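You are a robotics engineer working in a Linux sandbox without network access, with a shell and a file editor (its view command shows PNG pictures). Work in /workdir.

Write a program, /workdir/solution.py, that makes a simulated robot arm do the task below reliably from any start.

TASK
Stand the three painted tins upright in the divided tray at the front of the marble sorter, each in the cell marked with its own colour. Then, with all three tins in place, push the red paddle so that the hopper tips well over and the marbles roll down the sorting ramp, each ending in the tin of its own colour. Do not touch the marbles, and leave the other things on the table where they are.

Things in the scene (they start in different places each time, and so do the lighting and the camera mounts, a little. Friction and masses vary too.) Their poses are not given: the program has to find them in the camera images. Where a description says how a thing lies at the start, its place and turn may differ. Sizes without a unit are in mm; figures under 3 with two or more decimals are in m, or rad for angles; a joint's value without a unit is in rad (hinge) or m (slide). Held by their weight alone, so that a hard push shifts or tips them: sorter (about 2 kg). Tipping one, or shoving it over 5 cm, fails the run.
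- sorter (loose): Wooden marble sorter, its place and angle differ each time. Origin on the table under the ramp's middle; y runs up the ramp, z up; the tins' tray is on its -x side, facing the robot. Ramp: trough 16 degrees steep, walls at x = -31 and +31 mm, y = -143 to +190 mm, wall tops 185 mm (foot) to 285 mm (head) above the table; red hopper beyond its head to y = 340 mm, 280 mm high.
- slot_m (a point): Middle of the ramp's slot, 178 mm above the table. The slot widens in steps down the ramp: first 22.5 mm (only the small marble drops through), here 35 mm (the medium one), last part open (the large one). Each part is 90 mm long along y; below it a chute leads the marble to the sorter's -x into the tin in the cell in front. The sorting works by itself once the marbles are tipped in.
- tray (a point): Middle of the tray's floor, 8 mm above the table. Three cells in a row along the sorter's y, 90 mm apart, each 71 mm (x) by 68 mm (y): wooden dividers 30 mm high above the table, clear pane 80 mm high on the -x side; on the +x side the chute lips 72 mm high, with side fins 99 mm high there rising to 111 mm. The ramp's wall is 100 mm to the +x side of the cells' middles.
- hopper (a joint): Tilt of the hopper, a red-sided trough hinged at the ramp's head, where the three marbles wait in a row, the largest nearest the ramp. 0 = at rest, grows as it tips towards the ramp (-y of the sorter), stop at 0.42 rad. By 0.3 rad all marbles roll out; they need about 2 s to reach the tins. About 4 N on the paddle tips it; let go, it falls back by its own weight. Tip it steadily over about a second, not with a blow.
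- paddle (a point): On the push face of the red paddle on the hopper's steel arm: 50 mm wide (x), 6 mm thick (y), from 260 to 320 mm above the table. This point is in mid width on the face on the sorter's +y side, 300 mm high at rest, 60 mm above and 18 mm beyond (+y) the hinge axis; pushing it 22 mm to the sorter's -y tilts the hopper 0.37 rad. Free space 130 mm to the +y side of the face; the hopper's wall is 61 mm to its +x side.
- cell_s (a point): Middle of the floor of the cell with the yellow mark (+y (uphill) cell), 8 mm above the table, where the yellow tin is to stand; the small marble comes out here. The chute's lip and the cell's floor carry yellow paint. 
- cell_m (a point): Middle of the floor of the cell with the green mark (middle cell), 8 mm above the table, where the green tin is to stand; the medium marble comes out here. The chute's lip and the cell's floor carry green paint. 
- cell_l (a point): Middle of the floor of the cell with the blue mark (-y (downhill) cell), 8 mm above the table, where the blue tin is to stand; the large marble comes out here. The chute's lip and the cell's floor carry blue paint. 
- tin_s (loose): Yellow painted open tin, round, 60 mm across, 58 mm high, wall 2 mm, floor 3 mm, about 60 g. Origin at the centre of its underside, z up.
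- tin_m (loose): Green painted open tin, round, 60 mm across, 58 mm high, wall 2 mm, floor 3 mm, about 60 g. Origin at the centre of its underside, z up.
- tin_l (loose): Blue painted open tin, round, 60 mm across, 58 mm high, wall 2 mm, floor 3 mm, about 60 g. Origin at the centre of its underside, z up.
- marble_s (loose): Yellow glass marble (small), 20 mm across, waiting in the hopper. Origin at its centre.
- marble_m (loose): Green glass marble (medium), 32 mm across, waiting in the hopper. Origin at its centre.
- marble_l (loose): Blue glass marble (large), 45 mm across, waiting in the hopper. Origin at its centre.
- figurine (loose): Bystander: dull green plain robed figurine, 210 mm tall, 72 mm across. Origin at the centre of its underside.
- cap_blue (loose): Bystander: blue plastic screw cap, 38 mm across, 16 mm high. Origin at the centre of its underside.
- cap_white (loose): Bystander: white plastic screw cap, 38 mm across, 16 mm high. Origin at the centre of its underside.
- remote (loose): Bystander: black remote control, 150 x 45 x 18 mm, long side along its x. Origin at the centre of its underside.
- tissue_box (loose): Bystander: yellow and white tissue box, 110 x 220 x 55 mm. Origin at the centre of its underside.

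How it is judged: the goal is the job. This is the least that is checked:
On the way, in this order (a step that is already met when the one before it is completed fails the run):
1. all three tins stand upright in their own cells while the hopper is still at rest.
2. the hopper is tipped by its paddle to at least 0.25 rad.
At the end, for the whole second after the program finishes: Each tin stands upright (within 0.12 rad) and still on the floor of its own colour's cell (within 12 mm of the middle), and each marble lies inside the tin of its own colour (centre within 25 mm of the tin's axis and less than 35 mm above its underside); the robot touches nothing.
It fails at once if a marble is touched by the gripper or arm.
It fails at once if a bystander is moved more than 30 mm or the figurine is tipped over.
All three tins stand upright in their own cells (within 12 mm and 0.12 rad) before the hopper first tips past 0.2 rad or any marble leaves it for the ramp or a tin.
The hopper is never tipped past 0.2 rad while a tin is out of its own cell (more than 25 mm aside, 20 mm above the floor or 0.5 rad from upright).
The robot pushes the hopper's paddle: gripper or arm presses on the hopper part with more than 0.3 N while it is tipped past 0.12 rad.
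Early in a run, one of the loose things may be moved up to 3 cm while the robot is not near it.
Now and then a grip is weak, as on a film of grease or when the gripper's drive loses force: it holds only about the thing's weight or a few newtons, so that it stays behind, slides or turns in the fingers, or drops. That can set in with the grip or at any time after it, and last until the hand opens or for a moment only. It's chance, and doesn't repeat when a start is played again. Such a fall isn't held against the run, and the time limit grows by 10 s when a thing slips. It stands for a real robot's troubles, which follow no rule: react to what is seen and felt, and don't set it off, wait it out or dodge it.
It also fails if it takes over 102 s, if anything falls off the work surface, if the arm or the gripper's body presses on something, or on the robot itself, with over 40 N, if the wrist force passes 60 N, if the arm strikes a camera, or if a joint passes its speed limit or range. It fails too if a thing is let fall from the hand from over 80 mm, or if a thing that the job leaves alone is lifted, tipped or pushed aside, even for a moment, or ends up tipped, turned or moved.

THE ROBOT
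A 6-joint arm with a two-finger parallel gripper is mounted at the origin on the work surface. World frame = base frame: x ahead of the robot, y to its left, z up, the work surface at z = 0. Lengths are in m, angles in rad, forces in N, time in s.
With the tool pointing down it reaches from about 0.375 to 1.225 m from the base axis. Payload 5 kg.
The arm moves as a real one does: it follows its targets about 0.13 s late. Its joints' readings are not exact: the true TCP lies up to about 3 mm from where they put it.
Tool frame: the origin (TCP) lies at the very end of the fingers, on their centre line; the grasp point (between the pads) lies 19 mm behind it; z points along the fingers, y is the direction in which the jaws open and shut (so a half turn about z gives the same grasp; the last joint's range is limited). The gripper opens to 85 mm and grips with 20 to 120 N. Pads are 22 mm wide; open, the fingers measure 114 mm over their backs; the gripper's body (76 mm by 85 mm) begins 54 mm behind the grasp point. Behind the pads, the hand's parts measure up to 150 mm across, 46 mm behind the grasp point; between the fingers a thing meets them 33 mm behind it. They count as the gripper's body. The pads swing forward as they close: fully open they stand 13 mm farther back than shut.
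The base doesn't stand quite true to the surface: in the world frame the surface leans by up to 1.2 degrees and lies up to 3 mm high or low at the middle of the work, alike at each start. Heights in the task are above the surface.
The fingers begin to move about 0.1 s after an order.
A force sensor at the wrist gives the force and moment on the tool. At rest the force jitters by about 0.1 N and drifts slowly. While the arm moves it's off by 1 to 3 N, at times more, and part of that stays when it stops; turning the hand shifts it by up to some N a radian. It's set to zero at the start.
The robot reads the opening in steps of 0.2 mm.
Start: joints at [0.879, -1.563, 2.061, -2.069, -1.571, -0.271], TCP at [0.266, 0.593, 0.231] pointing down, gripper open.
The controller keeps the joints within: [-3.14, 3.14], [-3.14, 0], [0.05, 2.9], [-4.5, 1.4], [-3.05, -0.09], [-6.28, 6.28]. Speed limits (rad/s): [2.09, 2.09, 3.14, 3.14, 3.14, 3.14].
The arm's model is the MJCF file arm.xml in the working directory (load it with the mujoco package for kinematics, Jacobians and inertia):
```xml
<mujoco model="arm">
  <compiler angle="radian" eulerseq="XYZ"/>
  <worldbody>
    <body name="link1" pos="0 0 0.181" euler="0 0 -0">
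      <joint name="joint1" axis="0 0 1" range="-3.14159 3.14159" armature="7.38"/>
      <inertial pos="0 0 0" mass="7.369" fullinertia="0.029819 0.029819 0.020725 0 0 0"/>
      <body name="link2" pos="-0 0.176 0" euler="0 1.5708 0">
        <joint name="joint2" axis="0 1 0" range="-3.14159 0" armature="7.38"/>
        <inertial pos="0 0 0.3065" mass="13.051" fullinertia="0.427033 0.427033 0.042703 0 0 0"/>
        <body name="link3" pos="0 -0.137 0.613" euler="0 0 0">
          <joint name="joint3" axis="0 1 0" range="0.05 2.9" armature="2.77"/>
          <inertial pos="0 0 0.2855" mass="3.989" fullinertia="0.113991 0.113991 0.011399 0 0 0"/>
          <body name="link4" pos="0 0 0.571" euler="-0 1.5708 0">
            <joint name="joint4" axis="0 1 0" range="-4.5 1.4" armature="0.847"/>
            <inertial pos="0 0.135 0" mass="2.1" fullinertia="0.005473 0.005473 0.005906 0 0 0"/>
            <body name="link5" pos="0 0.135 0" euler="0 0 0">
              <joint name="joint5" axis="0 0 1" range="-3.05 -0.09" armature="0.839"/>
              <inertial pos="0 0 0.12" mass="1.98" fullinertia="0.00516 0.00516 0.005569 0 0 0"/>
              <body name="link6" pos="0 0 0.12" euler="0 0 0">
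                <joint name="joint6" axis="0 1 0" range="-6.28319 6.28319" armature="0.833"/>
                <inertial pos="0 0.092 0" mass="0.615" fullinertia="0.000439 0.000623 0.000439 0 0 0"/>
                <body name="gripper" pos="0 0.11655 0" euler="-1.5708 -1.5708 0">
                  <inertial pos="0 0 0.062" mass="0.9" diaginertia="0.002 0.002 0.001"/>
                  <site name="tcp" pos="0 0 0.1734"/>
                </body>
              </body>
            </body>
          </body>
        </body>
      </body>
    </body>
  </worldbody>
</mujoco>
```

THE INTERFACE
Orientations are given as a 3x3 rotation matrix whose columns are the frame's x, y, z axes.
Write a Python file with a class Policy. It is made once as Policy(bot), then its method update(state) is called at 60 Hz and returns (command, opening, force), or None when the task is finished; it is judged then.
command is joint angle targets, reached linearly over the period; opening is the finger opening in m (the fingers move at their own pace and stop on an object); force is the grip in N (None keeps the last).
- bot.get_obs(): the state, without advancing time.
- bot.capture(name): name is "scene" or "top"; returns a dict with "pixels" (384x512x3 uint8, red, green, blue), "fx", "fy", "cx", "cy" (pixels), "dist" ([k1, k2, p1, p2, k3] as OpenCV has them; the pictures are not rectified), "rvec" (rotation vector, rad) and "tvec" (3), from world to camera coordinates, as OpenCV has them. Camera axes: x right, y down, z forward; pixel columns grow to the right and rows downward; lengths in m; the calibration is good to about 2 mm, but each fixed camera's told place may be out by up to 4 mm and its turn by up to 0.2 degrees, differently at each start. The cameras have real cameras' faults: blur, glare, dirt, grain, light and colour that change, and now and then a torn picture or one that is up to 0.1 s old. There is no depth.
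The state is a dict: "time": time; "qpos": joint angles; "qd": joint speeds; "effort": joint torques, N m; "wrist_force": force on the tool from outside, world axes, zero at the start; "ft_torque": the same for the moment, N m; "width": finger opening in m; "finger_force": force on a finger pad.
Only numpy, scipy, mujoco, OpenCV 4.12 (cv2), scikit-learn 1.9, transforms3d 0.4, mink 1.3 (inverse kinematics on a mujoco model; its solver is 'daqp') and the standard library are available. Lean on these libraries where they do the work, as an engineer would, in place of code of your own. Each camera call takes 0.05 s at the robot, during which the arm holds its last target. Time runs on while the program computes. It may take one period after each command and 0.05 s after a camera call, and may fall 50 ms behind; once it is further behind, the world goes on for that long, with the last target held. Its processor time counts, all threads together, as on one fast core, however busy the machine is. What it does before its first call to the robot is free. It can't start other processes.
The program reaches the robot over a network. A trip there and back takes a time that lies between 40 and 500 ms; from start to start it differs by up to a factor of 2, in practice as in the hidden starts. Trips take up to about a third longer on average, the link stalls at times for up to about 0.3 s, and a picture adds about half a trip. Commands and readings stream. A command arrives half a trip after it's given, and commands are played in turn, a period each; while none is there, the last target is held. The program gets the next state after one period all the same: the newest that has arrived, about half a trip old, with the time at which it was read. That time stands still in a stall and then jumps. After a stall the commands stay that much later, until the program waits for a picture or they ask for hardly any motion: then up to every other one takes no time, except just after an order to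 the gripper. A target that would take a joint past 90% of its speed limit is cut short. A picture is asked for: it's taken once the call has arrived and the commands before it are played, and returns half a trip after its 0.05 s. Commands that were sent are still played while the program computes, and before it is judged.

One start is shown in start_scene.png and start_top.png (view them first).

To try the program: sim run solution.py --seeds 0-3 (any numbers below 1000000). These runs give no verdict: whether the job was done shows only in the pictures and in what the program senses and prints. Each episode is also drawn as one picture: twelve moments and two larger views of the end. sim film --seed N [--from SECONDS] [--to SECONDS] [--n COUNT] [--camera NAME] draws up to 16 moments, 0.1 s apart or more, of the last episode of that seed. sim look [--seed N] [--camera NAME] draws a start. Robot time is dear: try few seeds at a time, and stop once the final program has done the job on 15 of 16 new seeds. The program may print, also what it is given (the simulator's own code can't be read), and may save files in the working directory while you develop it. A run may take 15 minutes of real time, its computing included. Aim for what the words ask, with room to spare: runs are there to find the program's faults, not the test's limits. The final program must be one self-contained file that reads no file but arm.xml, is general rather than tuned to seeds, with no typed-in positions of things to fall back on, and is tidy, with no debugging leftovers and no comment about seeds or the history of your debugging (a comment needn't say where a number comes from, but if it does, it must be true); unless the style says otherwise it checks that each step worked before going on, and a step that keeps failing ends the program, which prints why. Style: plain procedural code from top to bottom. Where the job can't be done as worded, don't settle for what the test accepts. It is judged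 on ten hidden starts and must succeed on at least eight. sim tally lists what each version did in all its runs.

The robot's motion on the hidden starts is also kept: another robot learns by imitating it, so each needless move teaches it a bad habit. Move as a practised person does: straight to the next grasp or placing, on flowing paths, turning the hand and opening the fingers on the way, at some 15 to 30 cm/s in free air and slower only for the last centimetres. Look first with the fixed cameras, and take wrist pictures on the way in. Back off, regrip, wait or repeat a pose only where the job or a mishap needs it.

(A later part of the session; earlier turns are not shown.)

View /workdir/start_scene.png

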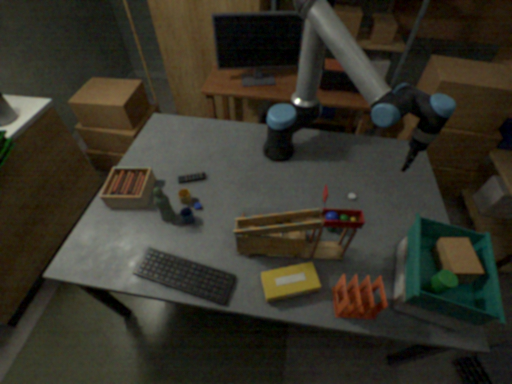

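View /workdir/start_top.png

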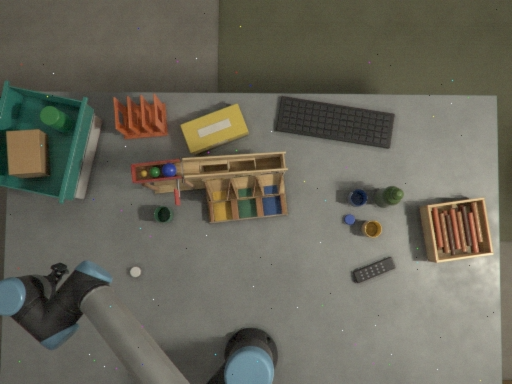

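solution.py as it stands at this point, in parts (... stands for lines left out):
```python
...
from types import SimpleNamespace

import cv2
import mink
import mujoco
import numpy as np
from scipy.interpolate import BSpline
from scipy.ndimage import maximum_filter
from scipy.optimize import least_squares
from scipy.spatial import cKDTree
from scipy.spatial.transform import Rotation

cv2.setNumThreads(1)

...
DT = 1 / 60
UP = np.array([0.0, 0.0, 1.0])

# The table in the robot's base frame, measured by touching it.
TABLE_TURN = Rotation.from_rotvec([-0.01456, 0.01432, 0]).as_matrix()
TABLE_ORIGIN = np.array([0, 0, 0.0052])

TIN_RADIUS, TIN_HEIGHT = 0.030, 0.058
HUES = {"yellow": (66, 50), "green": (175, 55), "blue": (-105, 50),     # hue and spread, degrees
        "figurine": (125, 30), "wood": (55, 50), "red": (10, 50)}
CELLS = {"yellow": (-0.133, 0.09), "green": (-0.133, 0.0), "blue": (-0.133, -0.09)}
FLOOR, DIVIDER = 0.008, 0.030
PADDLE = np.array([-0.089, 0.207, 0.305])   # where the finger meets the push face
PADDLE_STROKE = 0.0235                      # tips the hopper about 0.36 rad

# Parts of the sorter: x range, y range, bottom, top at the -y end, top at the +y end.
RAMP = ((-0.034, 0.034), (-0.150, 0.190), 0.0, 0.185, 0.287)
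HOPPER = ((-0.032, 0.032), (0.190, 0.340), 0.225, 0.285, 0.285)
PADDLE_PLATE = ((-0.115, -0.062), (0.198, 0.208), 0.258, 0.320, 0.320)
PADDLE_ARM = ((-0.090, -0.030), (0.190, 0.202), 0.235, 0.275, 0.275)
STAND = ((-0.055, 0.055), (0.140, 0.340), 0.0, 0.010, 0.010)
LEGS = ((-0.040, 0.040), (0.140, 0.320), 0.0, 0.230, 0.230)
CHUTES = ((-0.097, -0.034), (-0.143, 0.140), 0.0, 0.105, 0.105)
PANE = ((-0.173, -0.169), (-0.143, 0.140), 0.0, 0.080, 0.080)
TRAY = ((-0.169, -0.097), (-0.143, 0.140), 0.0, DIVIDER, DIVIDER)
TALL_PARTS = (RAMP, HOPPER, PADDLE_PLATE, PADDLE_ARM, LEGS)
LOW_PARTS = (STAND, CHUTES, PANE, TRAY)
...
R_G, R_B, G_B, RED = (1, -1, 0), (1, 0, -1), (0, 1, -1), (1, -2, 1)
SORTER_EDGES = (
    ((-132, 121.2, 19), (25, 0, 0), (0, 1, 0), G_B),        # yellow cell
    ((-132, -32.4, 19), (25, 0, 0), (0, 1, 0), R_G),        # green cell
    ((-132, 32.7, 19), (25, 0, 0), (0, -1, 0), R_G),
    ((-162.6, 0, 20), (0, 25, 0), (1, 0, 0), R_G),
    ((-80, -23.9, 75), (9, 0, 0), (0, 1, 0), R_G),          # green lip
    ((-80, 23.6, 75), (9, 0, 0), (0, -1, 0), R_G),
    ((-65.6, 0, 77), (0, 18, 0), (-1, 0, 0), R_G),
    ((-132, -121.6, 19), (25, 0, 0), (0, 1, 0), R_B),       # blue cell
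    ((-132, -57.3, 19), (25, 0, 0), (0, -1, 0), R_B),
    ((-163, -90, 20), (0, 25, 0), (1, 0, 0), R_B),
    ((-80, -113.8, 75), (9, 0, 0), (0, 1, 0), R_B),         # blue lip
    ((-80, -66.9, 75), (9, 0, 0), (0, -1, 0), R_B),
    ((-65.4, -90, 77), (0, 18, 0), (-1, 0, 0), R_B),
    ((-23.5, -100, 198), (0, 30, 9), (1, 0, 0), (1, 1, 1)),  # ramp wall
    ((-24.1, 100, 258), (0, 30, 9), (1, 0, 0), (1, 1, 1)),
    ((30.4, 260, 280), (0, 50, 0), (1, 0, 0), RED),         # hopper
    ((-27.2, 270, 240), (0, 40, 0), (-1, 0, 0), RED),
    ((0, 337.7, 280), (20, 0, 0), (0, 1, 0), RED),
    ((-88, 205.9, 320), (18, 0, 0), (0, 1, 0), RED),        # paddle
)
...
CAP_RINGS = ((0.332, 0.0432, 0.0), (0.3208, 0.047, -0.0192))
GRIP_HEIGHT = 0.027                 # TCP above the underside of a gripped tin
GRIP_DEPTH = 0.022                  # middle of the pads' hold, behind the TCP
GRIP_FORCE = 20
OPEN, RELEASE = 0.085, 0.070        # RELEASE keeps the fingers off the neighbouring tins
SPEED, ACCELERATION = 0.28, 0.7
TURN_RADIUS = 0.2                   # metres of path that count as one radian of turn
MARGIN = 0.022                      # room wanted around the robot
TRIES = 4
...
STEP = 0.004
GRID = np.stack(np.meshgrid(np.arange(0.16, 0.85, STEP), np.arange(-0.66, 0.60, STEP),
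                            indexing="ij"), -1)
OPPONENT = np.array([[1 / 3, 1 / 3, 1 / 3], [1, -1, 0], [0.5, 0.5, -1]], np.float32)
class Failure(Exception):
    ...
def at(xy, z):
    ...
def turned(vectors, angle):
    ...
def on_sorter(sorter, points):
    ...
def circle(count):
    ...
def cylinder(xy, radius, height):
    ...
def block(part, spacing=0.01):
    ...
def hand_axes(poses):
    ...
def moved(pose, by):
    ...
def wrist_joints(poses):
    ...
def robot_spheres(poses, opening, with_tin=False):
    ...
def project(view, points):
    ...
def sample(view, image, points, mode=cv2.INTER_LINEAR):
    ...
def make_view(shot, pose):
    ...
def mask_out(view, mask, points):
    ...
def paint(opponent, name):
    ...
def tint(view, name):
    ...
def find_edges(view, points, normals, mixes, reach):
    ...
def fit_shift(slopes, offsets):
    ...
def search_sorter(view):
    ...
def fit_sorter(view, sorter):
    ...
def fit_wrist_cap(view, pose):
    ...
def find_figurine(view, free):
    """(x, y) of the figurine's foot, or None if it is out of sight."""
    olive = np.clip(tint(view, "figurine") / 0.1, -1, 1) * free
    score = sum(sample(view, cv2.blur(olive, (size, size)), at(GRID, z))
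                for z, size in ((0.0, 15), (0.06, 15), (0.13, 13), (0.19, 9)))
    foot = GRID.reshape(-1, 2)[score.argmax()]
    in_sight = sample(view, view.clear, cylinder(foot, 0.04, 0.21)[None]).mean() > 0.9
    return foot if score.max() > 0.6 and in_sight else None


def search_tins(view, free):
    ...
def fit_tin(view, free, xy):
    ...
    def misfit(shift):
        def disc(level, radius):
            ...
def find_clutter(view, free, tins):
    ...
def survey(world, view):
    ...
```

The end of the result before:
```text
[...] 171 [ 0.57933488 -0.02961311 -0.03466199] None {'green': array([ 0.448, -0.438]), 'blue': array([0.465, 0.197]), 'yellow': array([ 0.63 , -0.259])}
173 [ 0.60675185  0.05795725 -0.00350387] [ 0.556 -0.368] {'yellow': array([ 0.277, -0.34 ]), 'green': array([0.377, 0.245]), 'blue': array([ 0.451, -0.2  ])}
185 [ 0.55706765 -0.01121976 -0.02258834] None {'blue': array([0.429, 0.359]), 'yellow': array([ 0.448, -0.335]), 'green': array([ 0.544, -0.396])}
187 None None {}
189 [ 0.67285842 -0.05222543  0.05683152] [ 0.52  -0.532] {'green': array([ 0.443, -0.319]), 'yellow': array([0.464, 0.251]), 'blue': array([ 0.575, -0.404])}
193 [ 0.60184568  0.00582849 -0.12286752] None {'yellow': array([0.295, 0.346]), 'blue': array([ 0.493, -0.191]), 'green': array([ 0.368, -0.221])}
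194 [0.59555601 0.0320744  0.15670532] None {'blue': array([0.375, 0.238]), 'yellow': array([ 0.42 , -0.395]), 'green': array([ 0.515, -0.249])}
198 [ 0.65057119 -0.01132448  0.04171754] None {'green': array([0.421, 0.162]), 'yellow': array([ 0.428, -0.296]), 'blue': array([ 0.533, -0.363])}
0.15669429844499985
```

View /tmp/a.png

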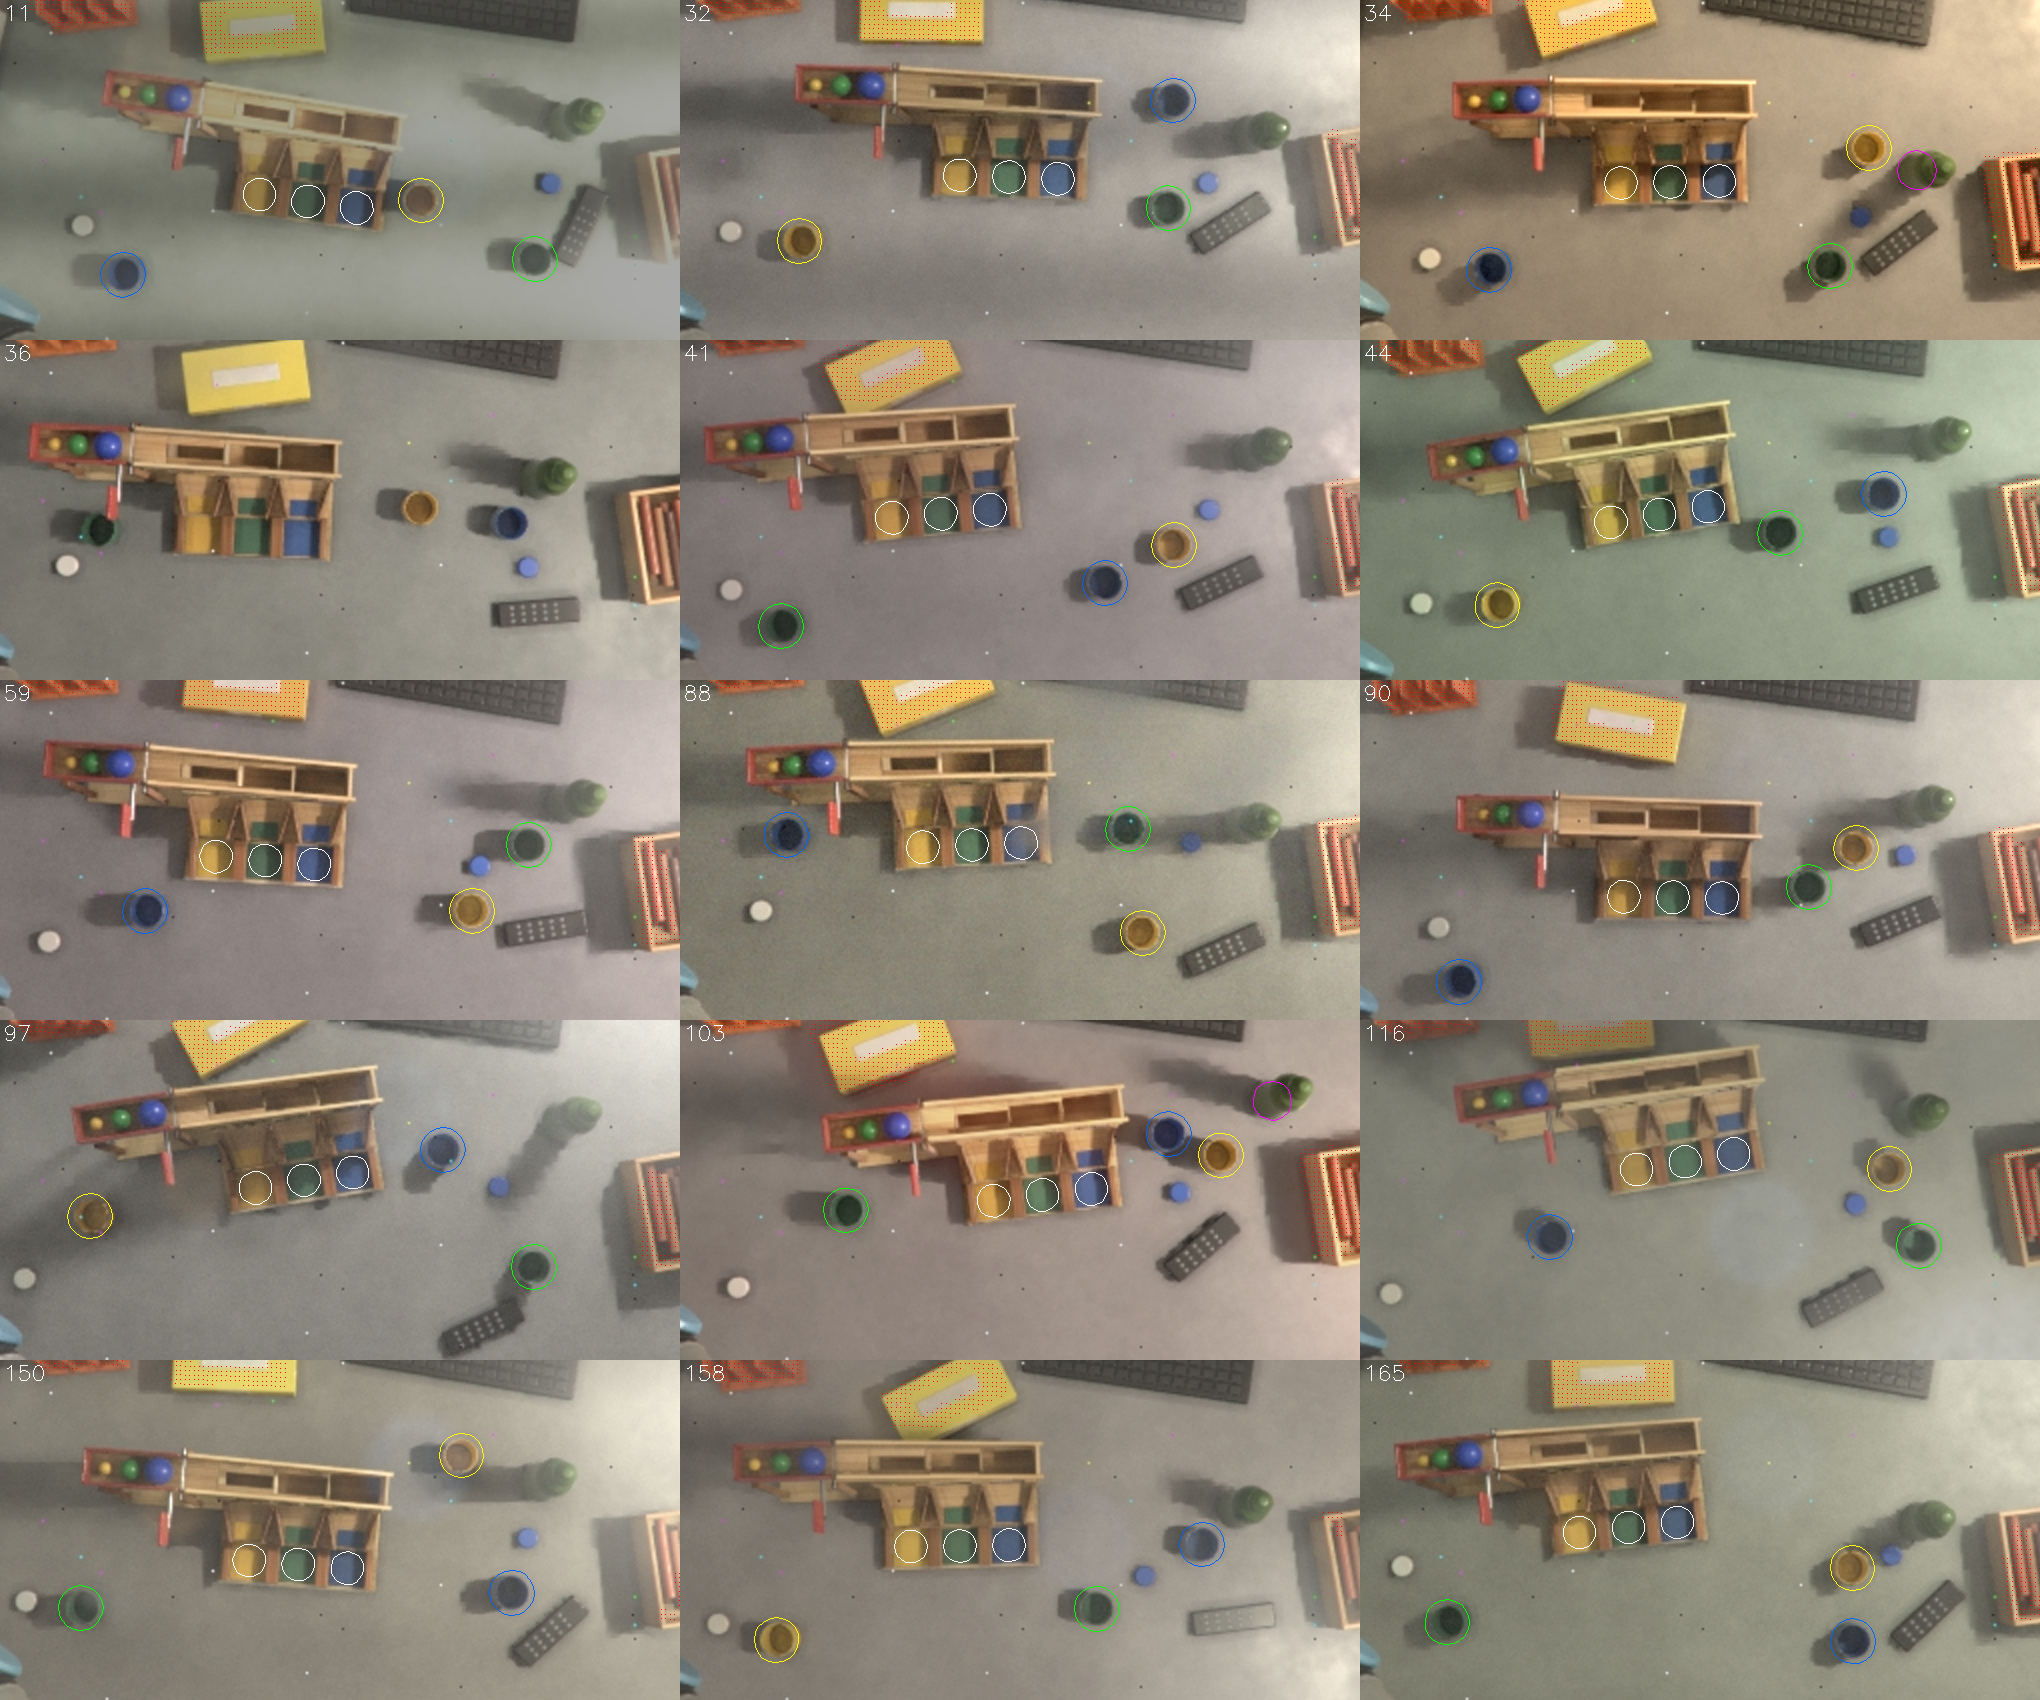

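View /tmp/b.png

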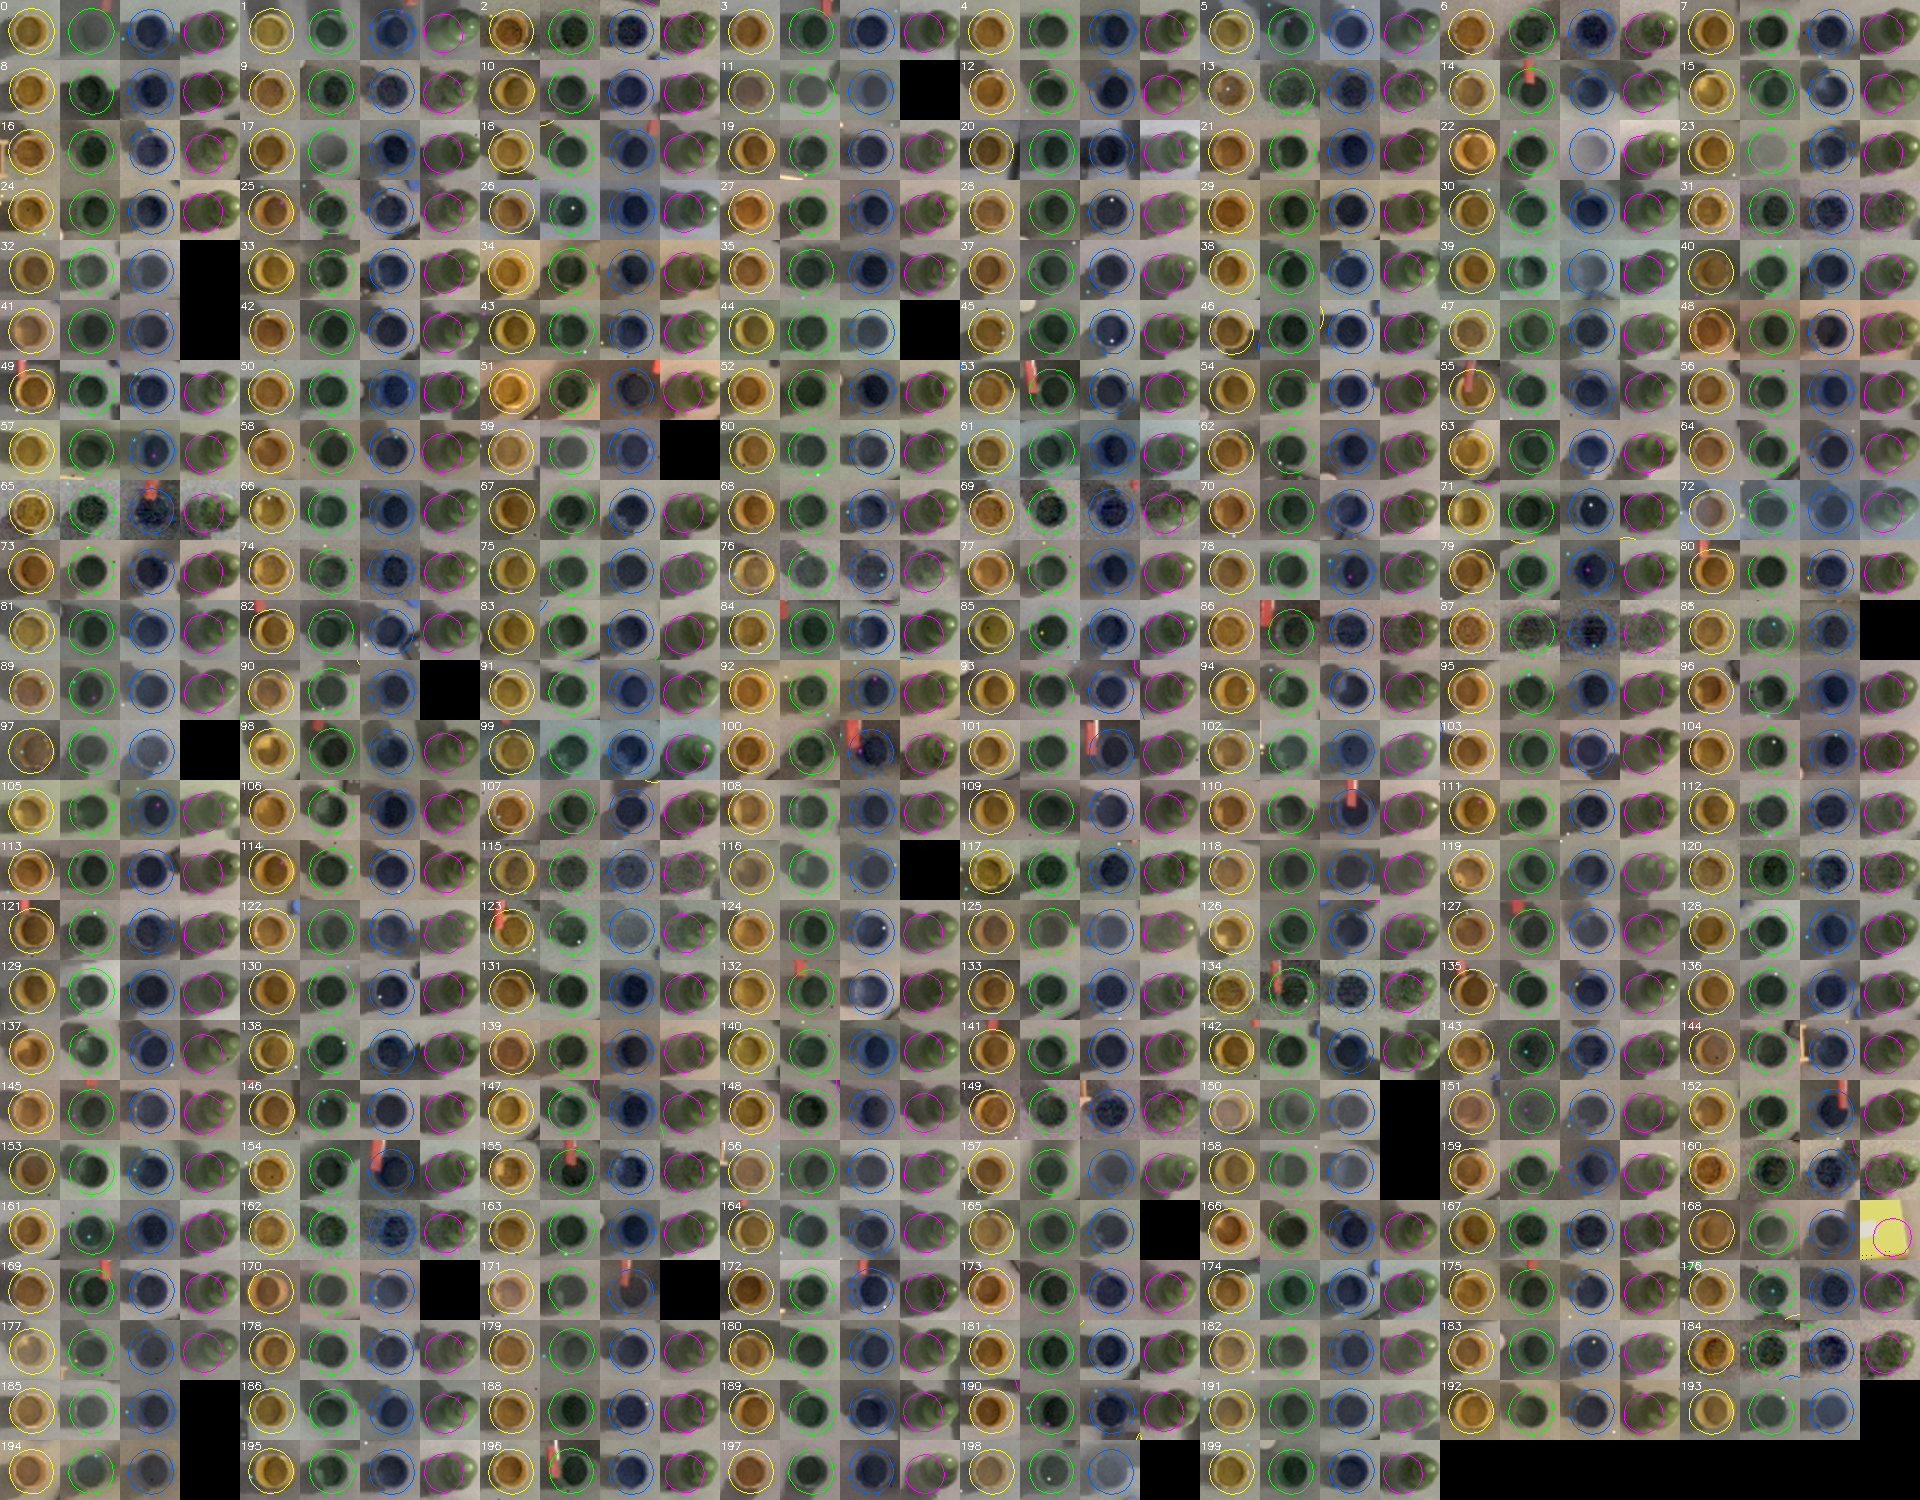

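```bash
cd /workdir; python - <<'E'
s=open('solution.py').read()
s=s.replace('''    olive = np.clip(tint(view, "figurine") / 0.1, -1, 1) * free
''','''    coarse = cv2.resize(view.opponent, None, fx=1 / 8, fy=1 / 8, interpolation=cv2.INTER_AREA)
    around = cv2.resize(median_filter(coarse, (7, 7, 1)), free.shape[::-1])
    contrast = cv2.blur(view.opponent, (3, 3)) - around
    olive = np.clip(paint(contrast, "figurine") / 0.06, -0.3, 1) * free * (contrast[..., 0] < 0.05)
''').replace("import maximum_filter","import maximum_filter, median_filter").replace('"figurine": (125, 30)','"figurine": (125, 38)')
s+='''

# ---------------------------------------------------------------- planning

def obstacles(world, without=None):
    """Search tree over points on everything that the robot has to keep clear of."""
    points = [on_sorter(world.sorter, np.concatenate([block(p) for p in TALL_PARTS + LOW_PARTS])),
              world.clutter]
    if world.figurine is not None:
        points.append(cylinder(world.figurine, 0.038, 0.21))
    points += [cylinder(xy, TIN_RADIUS, TIN_HEIGHT + FLOOR * (name in world.placed))
               for name, xy in world.tins.items() if name != without]
    return cKDTree(np.concatenate(points), balanced_tree=False)


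def crowding(tree, poses, opening, with_tin=False):
    """Per pose: 0 with the margin free all round, 1 when touching, more when overlapping."""
    centres, radii = robot_spheres(poses, opening, with_tin)
    room = (tree.query(centres, distance_upper_bound=0.055 + MARGIN)[0] - radii).min(1)
    folded = np.maximum(wrist_joints(poses)[4] - 2.78, 0) / 0.08
    return np.maximum(1 - room / MARGIN, 0) ** 2 + folded ** 2


def curve(corners, count):
    """Poses on a smooth curve from the first corner to the last that rounds off the others."""
    knots = np.r_[0, 0, np.linspace(0, 1, len(corners) - 1), 1, 1]
    return BSpline(knots, np.array(corners), 2)(np.linspace(0, 1, count))


def route(tree, leave, arrive, opening, with_tin=False):
    """Corners of the shortest roomy path that starts with `leave` and ends with `arrive`, and
    its cost."""
    a, b = leave[-1], arrive[0]
    aside = np.cross(b[:3] - a[:3], UP)
    aside /= max(np.linalg.norm(aside), 1e-6)
    best = None
    for side, up in ((0, 0), (0, 0.05), (0.06, 0), (-0.06, 0), (0, 0.11), (0.12, 0.03),
                     (-0.12, 0.03), (0.2, 0.03), (-0.2, 0.03), (0, 0.2)):
        corners = [*leave, moved((a + b) / 2, side * aside + up * UP), *arrive]
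        poses = curve(corners, 48)
        steps = np.linalg.norm(np.diff(poses[:, :3], axis=0), axis=1)
        if best is not None and steps.sum() > best[1]:
            continue
        cost = steps.sum() + 12 * steps @ crowding(tree, poses[1:], opening, with_tin)
        if best is None or cost < best[1]:
            best = corners, cost
    return best


def holding(xy, underside, yaw, lean):
    """The hand pose that holds an upright tin at xy with its underside at the given height."""
    ahead = GRIP_DEPTH * np.sin(lean) * np.array([np.cos(yaw), np.sin(yaw)])
    return np.r_[xy + ahead, underside + GRIP_HEIGHT, yaw, lean, 0]


def way_down(grasp):
    """The last corners of a path to a grasp: straight in along the fingers."""
    tool = hand_axes(grasp)[:, 2]
    return [moved(grasp, -0.11 * tool), moved(grasp, -0.04 * tool), grasp]


def way_up(grasp):
    return [grasp, moved(grasp, 0.02 * UP), moved(grasp, -0.1 * hand_axes(grasp)[:, 2])]


def way_into_cell(seat):
    return [moved(seat, 0.15 * UP), moved(seat, 0.07 * UP), seat]


def way_out(world, pose):
    """The first corners of a path: straight up if the fingers are among the tins or the tray."""
    if pose[2] > 0.1:
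        return [pose]
    if in_tray(world, pose[:2]):
        return [pose, moved(pose, 0.04 * UP), moved(pose, (0.14 - pose[2]) * UP)]
    return way_down(pose)[::-1]


def in_tray(world, xy):
    x, y, _ = turned(at(xy - world.sorter[:2], 0), -world.sorter[2])
    return TRAY[0][0] < x < TRAY[0][1] and TRAY[1][0] < y < TRAY[1][1]


def cell_middle(world, name):
    return on_sorter(world.sorter, at(CELLS[name], 0))[:2]


def choose_grasp(world, name, pose):
    """The (yaw, lean) for gripping a tin that has room, at the tin and at its cell, for the least
    turning. The hand leans away from the ramp at the cell, to clear the chutes' fins."""
    tree, xy, cell_yaw = obstacles(world, name), world.tins[name], world.sorter[2]
    leans = (0.14, 0.24, 0.33, 0.42)
    seats = np.array([holding(cell_middle(world, name), FLOOR, cell_yaw, lean) for lean in leans])
    folded = np.maximum(wrist_joints(seats)[4] - 2.80, 0) / 0.06
    grasps = np.array([holding(xy, 0, cell_yaw + turn, lean)
                       for lean in leans for turn in np.radians(np.arange(-180, 181, 15))])
    behind = moved_back(grasps, 0.05)
    costs = (0.2 * np.abs(grasps[:, 3] - cell_yaw) + 0.04 * np.abs(grasps[:, 3] - pose[3])
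             + 0.8 * grasps[:, 4] + np.interp(grasps[:, 4], leans, folded ** 2)
             + 2 * np.maximum(crowding(tree, grasps, OPEN), crowding(tree, behind, OPEN)))
    return grasps[costs.argmin(), 3:5]


def moved_back(poses, distance):
    return np.c_[poses[:, :3] - distance * hand_axes(poses)[:, :, 2], poses[:, 3:]]


# ---------------------------------------------------------------- moving and sensing

def make_robot(bot):
    model = mujoco.MjModel.from_xml_path("arm.xml")
    robot = SimpleNamespace(bot=bot, arm=mink.Configuration(model), opening=OPEN,
                            task=mink.FrameTask("tcp", "site", 1.0, 1.0),
                            shift=np.zeros(3), sightings=0)
    robot.limits = [mink.ConfigurationLimit(model)]
    robot.sensed = mink.Configuration(model)
    robot.state = bot.get_obs()
    robot.arm.update(np.array(robot.state["qpos"]))
    robot.pose = sensed_pose(robot)
    return robot


def sensed_pose(robot):
    """The hand pose according to the newest joint readings."""
    robot.sensed.update(np.array(robot.state["qpos"]))
    tcp = robot.sensed.get_transform_frame_to_world("tcp", "site").as_matrix()
    axes = TABLE_TURN.T @ tcp[:3, :3] * [1, -1, -1]
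    return np.r_[TABLE_TURN.T @ (tcp[:3, 3] - TABLE_ORIGIN) + robot.shift,
                 Rotation.from_matrix(axes).as_euler("ZYX") * [1, -1, 1]]


def aim(robot, pose):
    """Set the joint targets for a hand pose near the present one."""
    robot.pose = pose
    robot.task.set_target(mink.SE3.from_rotation_and_translation(
        mink.SO3.from_matrix(TABLE_TURN @ hand_axes(pose)),
        TABLE_TURN @ (pose[:3] - robot.shift) + TABLE_ORIGIN))
    for _ in range(2):
        speeds = mink.solve_ik(robot.arm, [robot.task], DT, "daqp", 1e-8, limits=robot.limits)
        robot.arm.integrate_inplace(speeds, DT)


def timed(poses, slow_length=0.0, slow_speed=SPEED):
    """One pose per period along a path, from rest to rest, slowed over its last stretch."""
    steps = np.diff(poses * np.r_[1, 1, 1, [TURN_RADIUS] * 3], axis=0)
    lengths = np.linalg.norm(steps, axis=1).clip(1e-7)
    covered = np.r_[0, lengths.cumsum()]
    bends = np.linalg.norm(np.diff(steps / lengths[:, None], axis=0), axis=1) / lengths[1:]
    limit = np.where(covered[-1] - covered < slow_length, slow_speed, SPEED) ** 2
    limit = np.minimum(limit, np.r_[0, 1.5 * ACCELERATION / bends.clip(1e-6), 0])
    gain = 2 * ACCELERATION * covered
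    limit = np.minimum.accumulate(limit - gain) + gain
    limit = np.minimum.accumulate((limit + gain)[::-1])[::-1] - gain
    speeds = np.sqrt(limit.clip(1e-8))
    times = np.r_[0, (2 * lengths / (speeds[1:] + speeds[:-1])).cumsum()]
    ticks = np.arange(DT, times[-1] + DT, DT)
    return np.transpose([np.interp(ticks, times, column) for column in poses.T])


def follow(robot, poses, stop=None, opening=None):
    """Play poses, setting the fingers to `opening` once they are up in the free. Returns False
    if stop() cut the move short."""
    for pose in poses:
        if stop is not None and stop():
            return False
        if opening is not None and pose[2] > 0.095:
            robot.opening = opening
        aim(robot, pose)
        yield
    return True


def go_straight(robot, goal, speed=SPEED):
    yield from follow(robot, timed(np.linspace(robot.pose, goal, 60), np.inf, speed))


def hold(robot, seconds, stop=None):
    return (yield from follow(robot, [robot.pose] * round(seconds / DT), stop))


def force(robot):
    return TABLE_TURN.T @ robot.state["wrist_force"]


def has_tin(robot):
    return abs(robot.state["width"] - 2 * TIN_RADIUS) < 0.006


def look(robot, world, register=True):
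    """Take a top picture with the arm at rest; update the world and the arm's registration."""
    view = make_view(robot.bot.capture("top"), robot.pose)
    offset = fit_wrist_cap(view, robot.pose) if register else None
    if offset is not None:
        robot.sightings += 1
        change = at(offset, 0) / min(robot.sightings, 2)
        robot.shift = robot.shift + change
        robot.pose = moved(robot.pose, change)
    survey(world, view)
    return view


# ---------------------------------------------------------------- the job

def first_look(robot, world):
    for _ in range(TRIES):
        look(robot, world, register=False)
        if len(world.tins) == len(CELLS):
            return
    raise Failure("the sorter is not in sight" if world.sorter is None else
                  f"of the tins, only {list(world.tins)} are in sight")


def shows_tin(view, poses, xy):
    """For each hand pose: whether the camera sees a tin at xy past the robot."""
    centres, radii = robot_spheres(poses, OPEN)
    sight = at(xy, TIN_HEIGHT) - view.eye
    apart = np.linalg.norm(np.cross(centres - view.eye, sight / np.linalg.norm(sight)), axis=2)
    return (apart - radii).min(1) > 0.04


def reach_for(robot, world, name, view):
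    """Bring the open fingers round a tin. Returns False if they land on something."""
    angles = choose_grasp(world, name, robot.pose)

    def path():
        grasp = holding(world.tins[name], 0, *angles)
        return curve(route(obstacles(world, name), way_out(world, robot.pose), way_down(grasp),
                           OPEN)[0], 300)

    poses = path()
    if name not in world.seen or not robot.sightings:
        far = np.linalg.norm(poses[:, :3] - poses[-1, :3], axis=1) > 0.11
        good = np.flatnonzero(far & (poses[:, 2] > 0.11) & shows_tin(view, poses, world.tins[name]))
        if len(good) and good[-1] > 2:
            yield from follow(robot, timed(poses[:good[-1] + 1]), opening=OPEN)
            yield from hold(robot, 0.2)
            before = world.tins[name]
            look(robot, world)
            if np.linalg.norm(world.tins[name] - before) > 0.005:
                angles = choose_grasp(world, name, robot.pose)
            poses = path()
    start = force(robot)
    clear = yield from follow(robot, timed(poses, 0.04, 0.08), opening=OPEN,
                              stop=lambda: np.linalg.norm(force(robot) - start) > 10)
    return clear


def grip(robot, world, name):
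    """Shut the fingers on a tin, and look while they shut. Returns how far the tin's axis lies
    ahead of the TCP, or None if the tin is not between the pads."""
    robot.opening = 0.0
    yield from hold(robot, 0.25)
    xy = world.tins[name]
    look(robot, world)
    yield
    yield from hold(robot, 0.6, stop=lambda: robot.state["finger_force"] > 5 and has_tin(robot))
    if not has_tin(robot):
        return None
    yaw = robot.pose[3]
    return (xy - robot.pose[:2]) @ [np.cos(yaw), np.sin(yaw)]


def seat_tin(robot, world, name, ahead):
    """Carry the gripped tin to its cell and lower it. Returns 'seated', 'lost' or 'blocked'."""
    yaw = world.sorter[2]
    xy = cell_middle(world, name) - ahead * np.array([np.cos(yaw), np.sin(yaw)])
    seat = np.r_[xy, FLOOR + GRIP_HEIGHT + 0.001, yaw, robot.pose[4], 0]
    corners, _ = route(obstacles(world, name), way_up(robot.pose), way_into_cell(seat),
                       2 * TIN_RADIUS, with_tin=True)
    start = force(robot)

    def trouble():
        return not has_tin(robot) or np.linalg.norm(force(robot) - start) > 8

    yield from follow(robot, timed(curve(corners, 300), 0.08, 0.065), trouble)
    if not has_tin(robot):
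        return "lost"
    return "seated" if robot.pose[2] < seat[2] + 0.01 else "blocked"


def place_tin(robot, world, name, view):
    if not (yield from reach_for(robot, world, name, view)):
        raise Failure("fingers blocked")
    ahead = yield from grip(robot, world, name)
    if ahead is None:
        raise Failure("no grip")
    outcome = yield from seat_tin(robot, world, name, ahead)
    if outcome != "seated":
        raise Failure(outcome)
    yield from hold(robot, 0.1)
    robot.opening = RELEASE
    yield from hold(robot, 0.15)
    world.placed.add(name)
    world.tins[name] = cell_middle(world, name)
    return look(robot, world)


def paddle_pose(world, offset):
    return np.r_[on_sorter(world.sorter, PADDLE + offset), world.sorter[2], 0.14, 0]


def push_paddle(robot, world):
    """From behind the paddle, push it through its stroke with the back of a finger. Returns
    whether the finger met it."""
    push = turned((0, -1, 0), world.sorter[2])
    face = paddle_pose(world, (0, 0.010, 0))
    start, goal, met = force(robot), 0.010, False
    travel, speed = (robot.pose - face)[:3] @ push, 0.0
    while travel < goal - 1e-4:
        load = (start - force(robot)) @ push
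        if not met and load > 1.5:
            goal, met = (sensed_pose(robot) - face)[:3] @ push + PADDLE_STROKE, True
        if load > 10:
            break
        speed = min(speed + 0.3 * DT, 0.05 if travel < -0.008 else 0.022,
                    np.sqrt(0.2 * max(goal - travel, 0)))
        travel += speed * DT
        aim(robot, np.r_[robot.pose[:3] + 0.1 * (face[:3] + travel * push - robot.pose[:3] - speed * DT * push) + speed * DT * push, robot.pose[3:]])
        yield
    return met


def tip_hopper(robot, world):
    behind = paddle_pose(world, (0, 0.036, 0))
    corners, _ = route(obstacles(world), way_out(world, robot.pose),
                       [paddle_pose(world, (-0.06, 0.05, 0.02)), behind], 0.0)
    yield from follow(robot, timed(curve(corners, 300)), opening=0.0)
    yield from hold(robot, 0.2)
    look(robot, world)
    if not (yield from push_paddle(robot, world)):
        raise Failure("no paddle")
    yield from hold(robot, 1.3)
    yield from go_straight(robot, paddle_pose(world, (0, 0.02, 0)), 0.035)
    yield from go_straight(robot, paddle_pose(world, (-0.03, 0.06, 0.05)))
    yield from hold(robot, 0.2)
    look(robot, world)


def job(robot):
    world = SimpleNamespace(sorter=None, figurine=None, clutter=None, tins={}, seen=set(),
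                            placed=set())
    for _ in range(TRIES):
        view = look(robot, world, register=False)
        if len(world.tins) == len(CELLS):
            break
    while len(world.placed) < len(CELLS):
        name = min(set(CELLS) - world.placed,
                   key=lambda n: np.linalg.norm(world.tins[n] - robot.pose[:2]))
        view = yield from place_tin(robot, world, name, view)
    yield from tip_hopper(robot, world)


class Policy:
    def __init__(self, bot):
        self.robot = make_robot(bot)
        self.steps = job(self.robot)

    def update(self, state):
        self.robot.state = state
        try:
            next(self.steps)
        except StopIteration:
            return None
        except Failure as failure:
            print(f"Stopped: {failure}.")
            return None
        return self.robot.arm.q, self.robot.opening, GRIP_FORCE
'''
open('solution.py','w').write(s)
E
OMP_NUM_THREADS=1 python tp.py | cut -c1-100| tail -30
cat > tplan.py <<'E'
import pickle,time,sys,numpy as np,solution as S,copy
W=pickle.load(open('data/W.pk','rb')); START=np.array([.266,.593,.231,1.15,0,0])
def room(tree,poses,op,tin=False):
    c,r=S.robot_spheres(poses,op,tin); return (tree.query(c)[0]-r).min(1)
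ts=[];rows=[]
for s,w in W.items():
    if w.sorter is None: continue
    pose=START; out=[]
    while len(w.placed)<3:
        n=min(set(S.CELLS)-w.placed,key=lambda n:np.linalg.norm(w.tins[n]-pose[:2]))
        t=time.process_time(); a=S.choose_grasp(w,n,pose); g=S.holding(w.tins[n],0,*a); tree=S.obstacles(w,n)
        c1=S.route(tree,S.way_out(w,pose),S.way_down(g),S.OPEN)[0]; ts.append(time.process_time()-t)
        seat=S.holding(S.cell_middle(w,n),S.FLOOR,w.sorter[2],a[1]); c2=S.route(tree,S.way_up(g),S.way_into_cell(seat),.06,True)[0]
        p1,p2=S.curve(c1,150),S.curve(c2,150)
        o1=np.linalg.norm(p1[:,:2]-pose[:2],axis=1)>.004; o2=(np.linalg.norm(p2[:,:2]-seat[:2],axis=1)>.004)&(p2[:,2]>.05)
        via=lambda c,i:np.linalg.norm((c[i]-(c[i-1]+c[i+1])/2)[:3])
        r=(s,n,np.degrees(a[0]-w.sorter[2]),a[1],room(tree,g[None],.085)[0]*1e3,room(tree,p1[o1],.085).min()*1e3,room(tree,p2[o2],.06,True).min()*1e3,max(S.wrist_joints(p1)[4].max(),S.wrist_joints(p2)[4].max()),via(c1,-4),via(c2,-4),len(S.timed(S.curve(c1,300)))/60,len(S.timed(S.curve(c2,300),.08,.065))/60)
        rows.append(r); w.placed.add(n); w.tins[n]=S.cell_middle(w,n); pose=seat
print(np.mean(ts),np.max(ts))
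A=np.array([r[2:] for r in rows]); print(np.percentile(A,[0,1,5,25,50,75,95,100],axis=0).round(2))
for r in rows:
    if min(r[4:7])<10 or r[7]>2.82: print(r[:2],np.round(r[2:],2))
E
OMP_NUM_THREADS=1 python -c "import numpy;numpy.set_printoptions(suppress=True,linewidth=150);exec(open('tplan.py').read())"
```

```text
36 None None {}
56 [0.58517151 0.07250726 0.11827821] [ 0.544 -0.204] {'yellow': array([ 0.337, -0.348]), 'blue': ar
103 [ 0.61066952 -0.082076    0.14399289] [ 0.668 -0.528] {'green': array([0.443, 0.252]), 'yellow':
187 None None {}
0.16690731364999997
Traceback (most recent call last):
  File "<string>", line 1, in <module>
    import numpy;numpy.set_printoptions(suppress=True,linewidth=150);exec(open('tplan.py').read())
                                                                     ~~~~^^^^^^^^^^^^^^^^^^^^^^^^^
  File "<string>", line 10, in <module>
  File "<string>", line 10, in <lambda>
KeyError: 'green'
```

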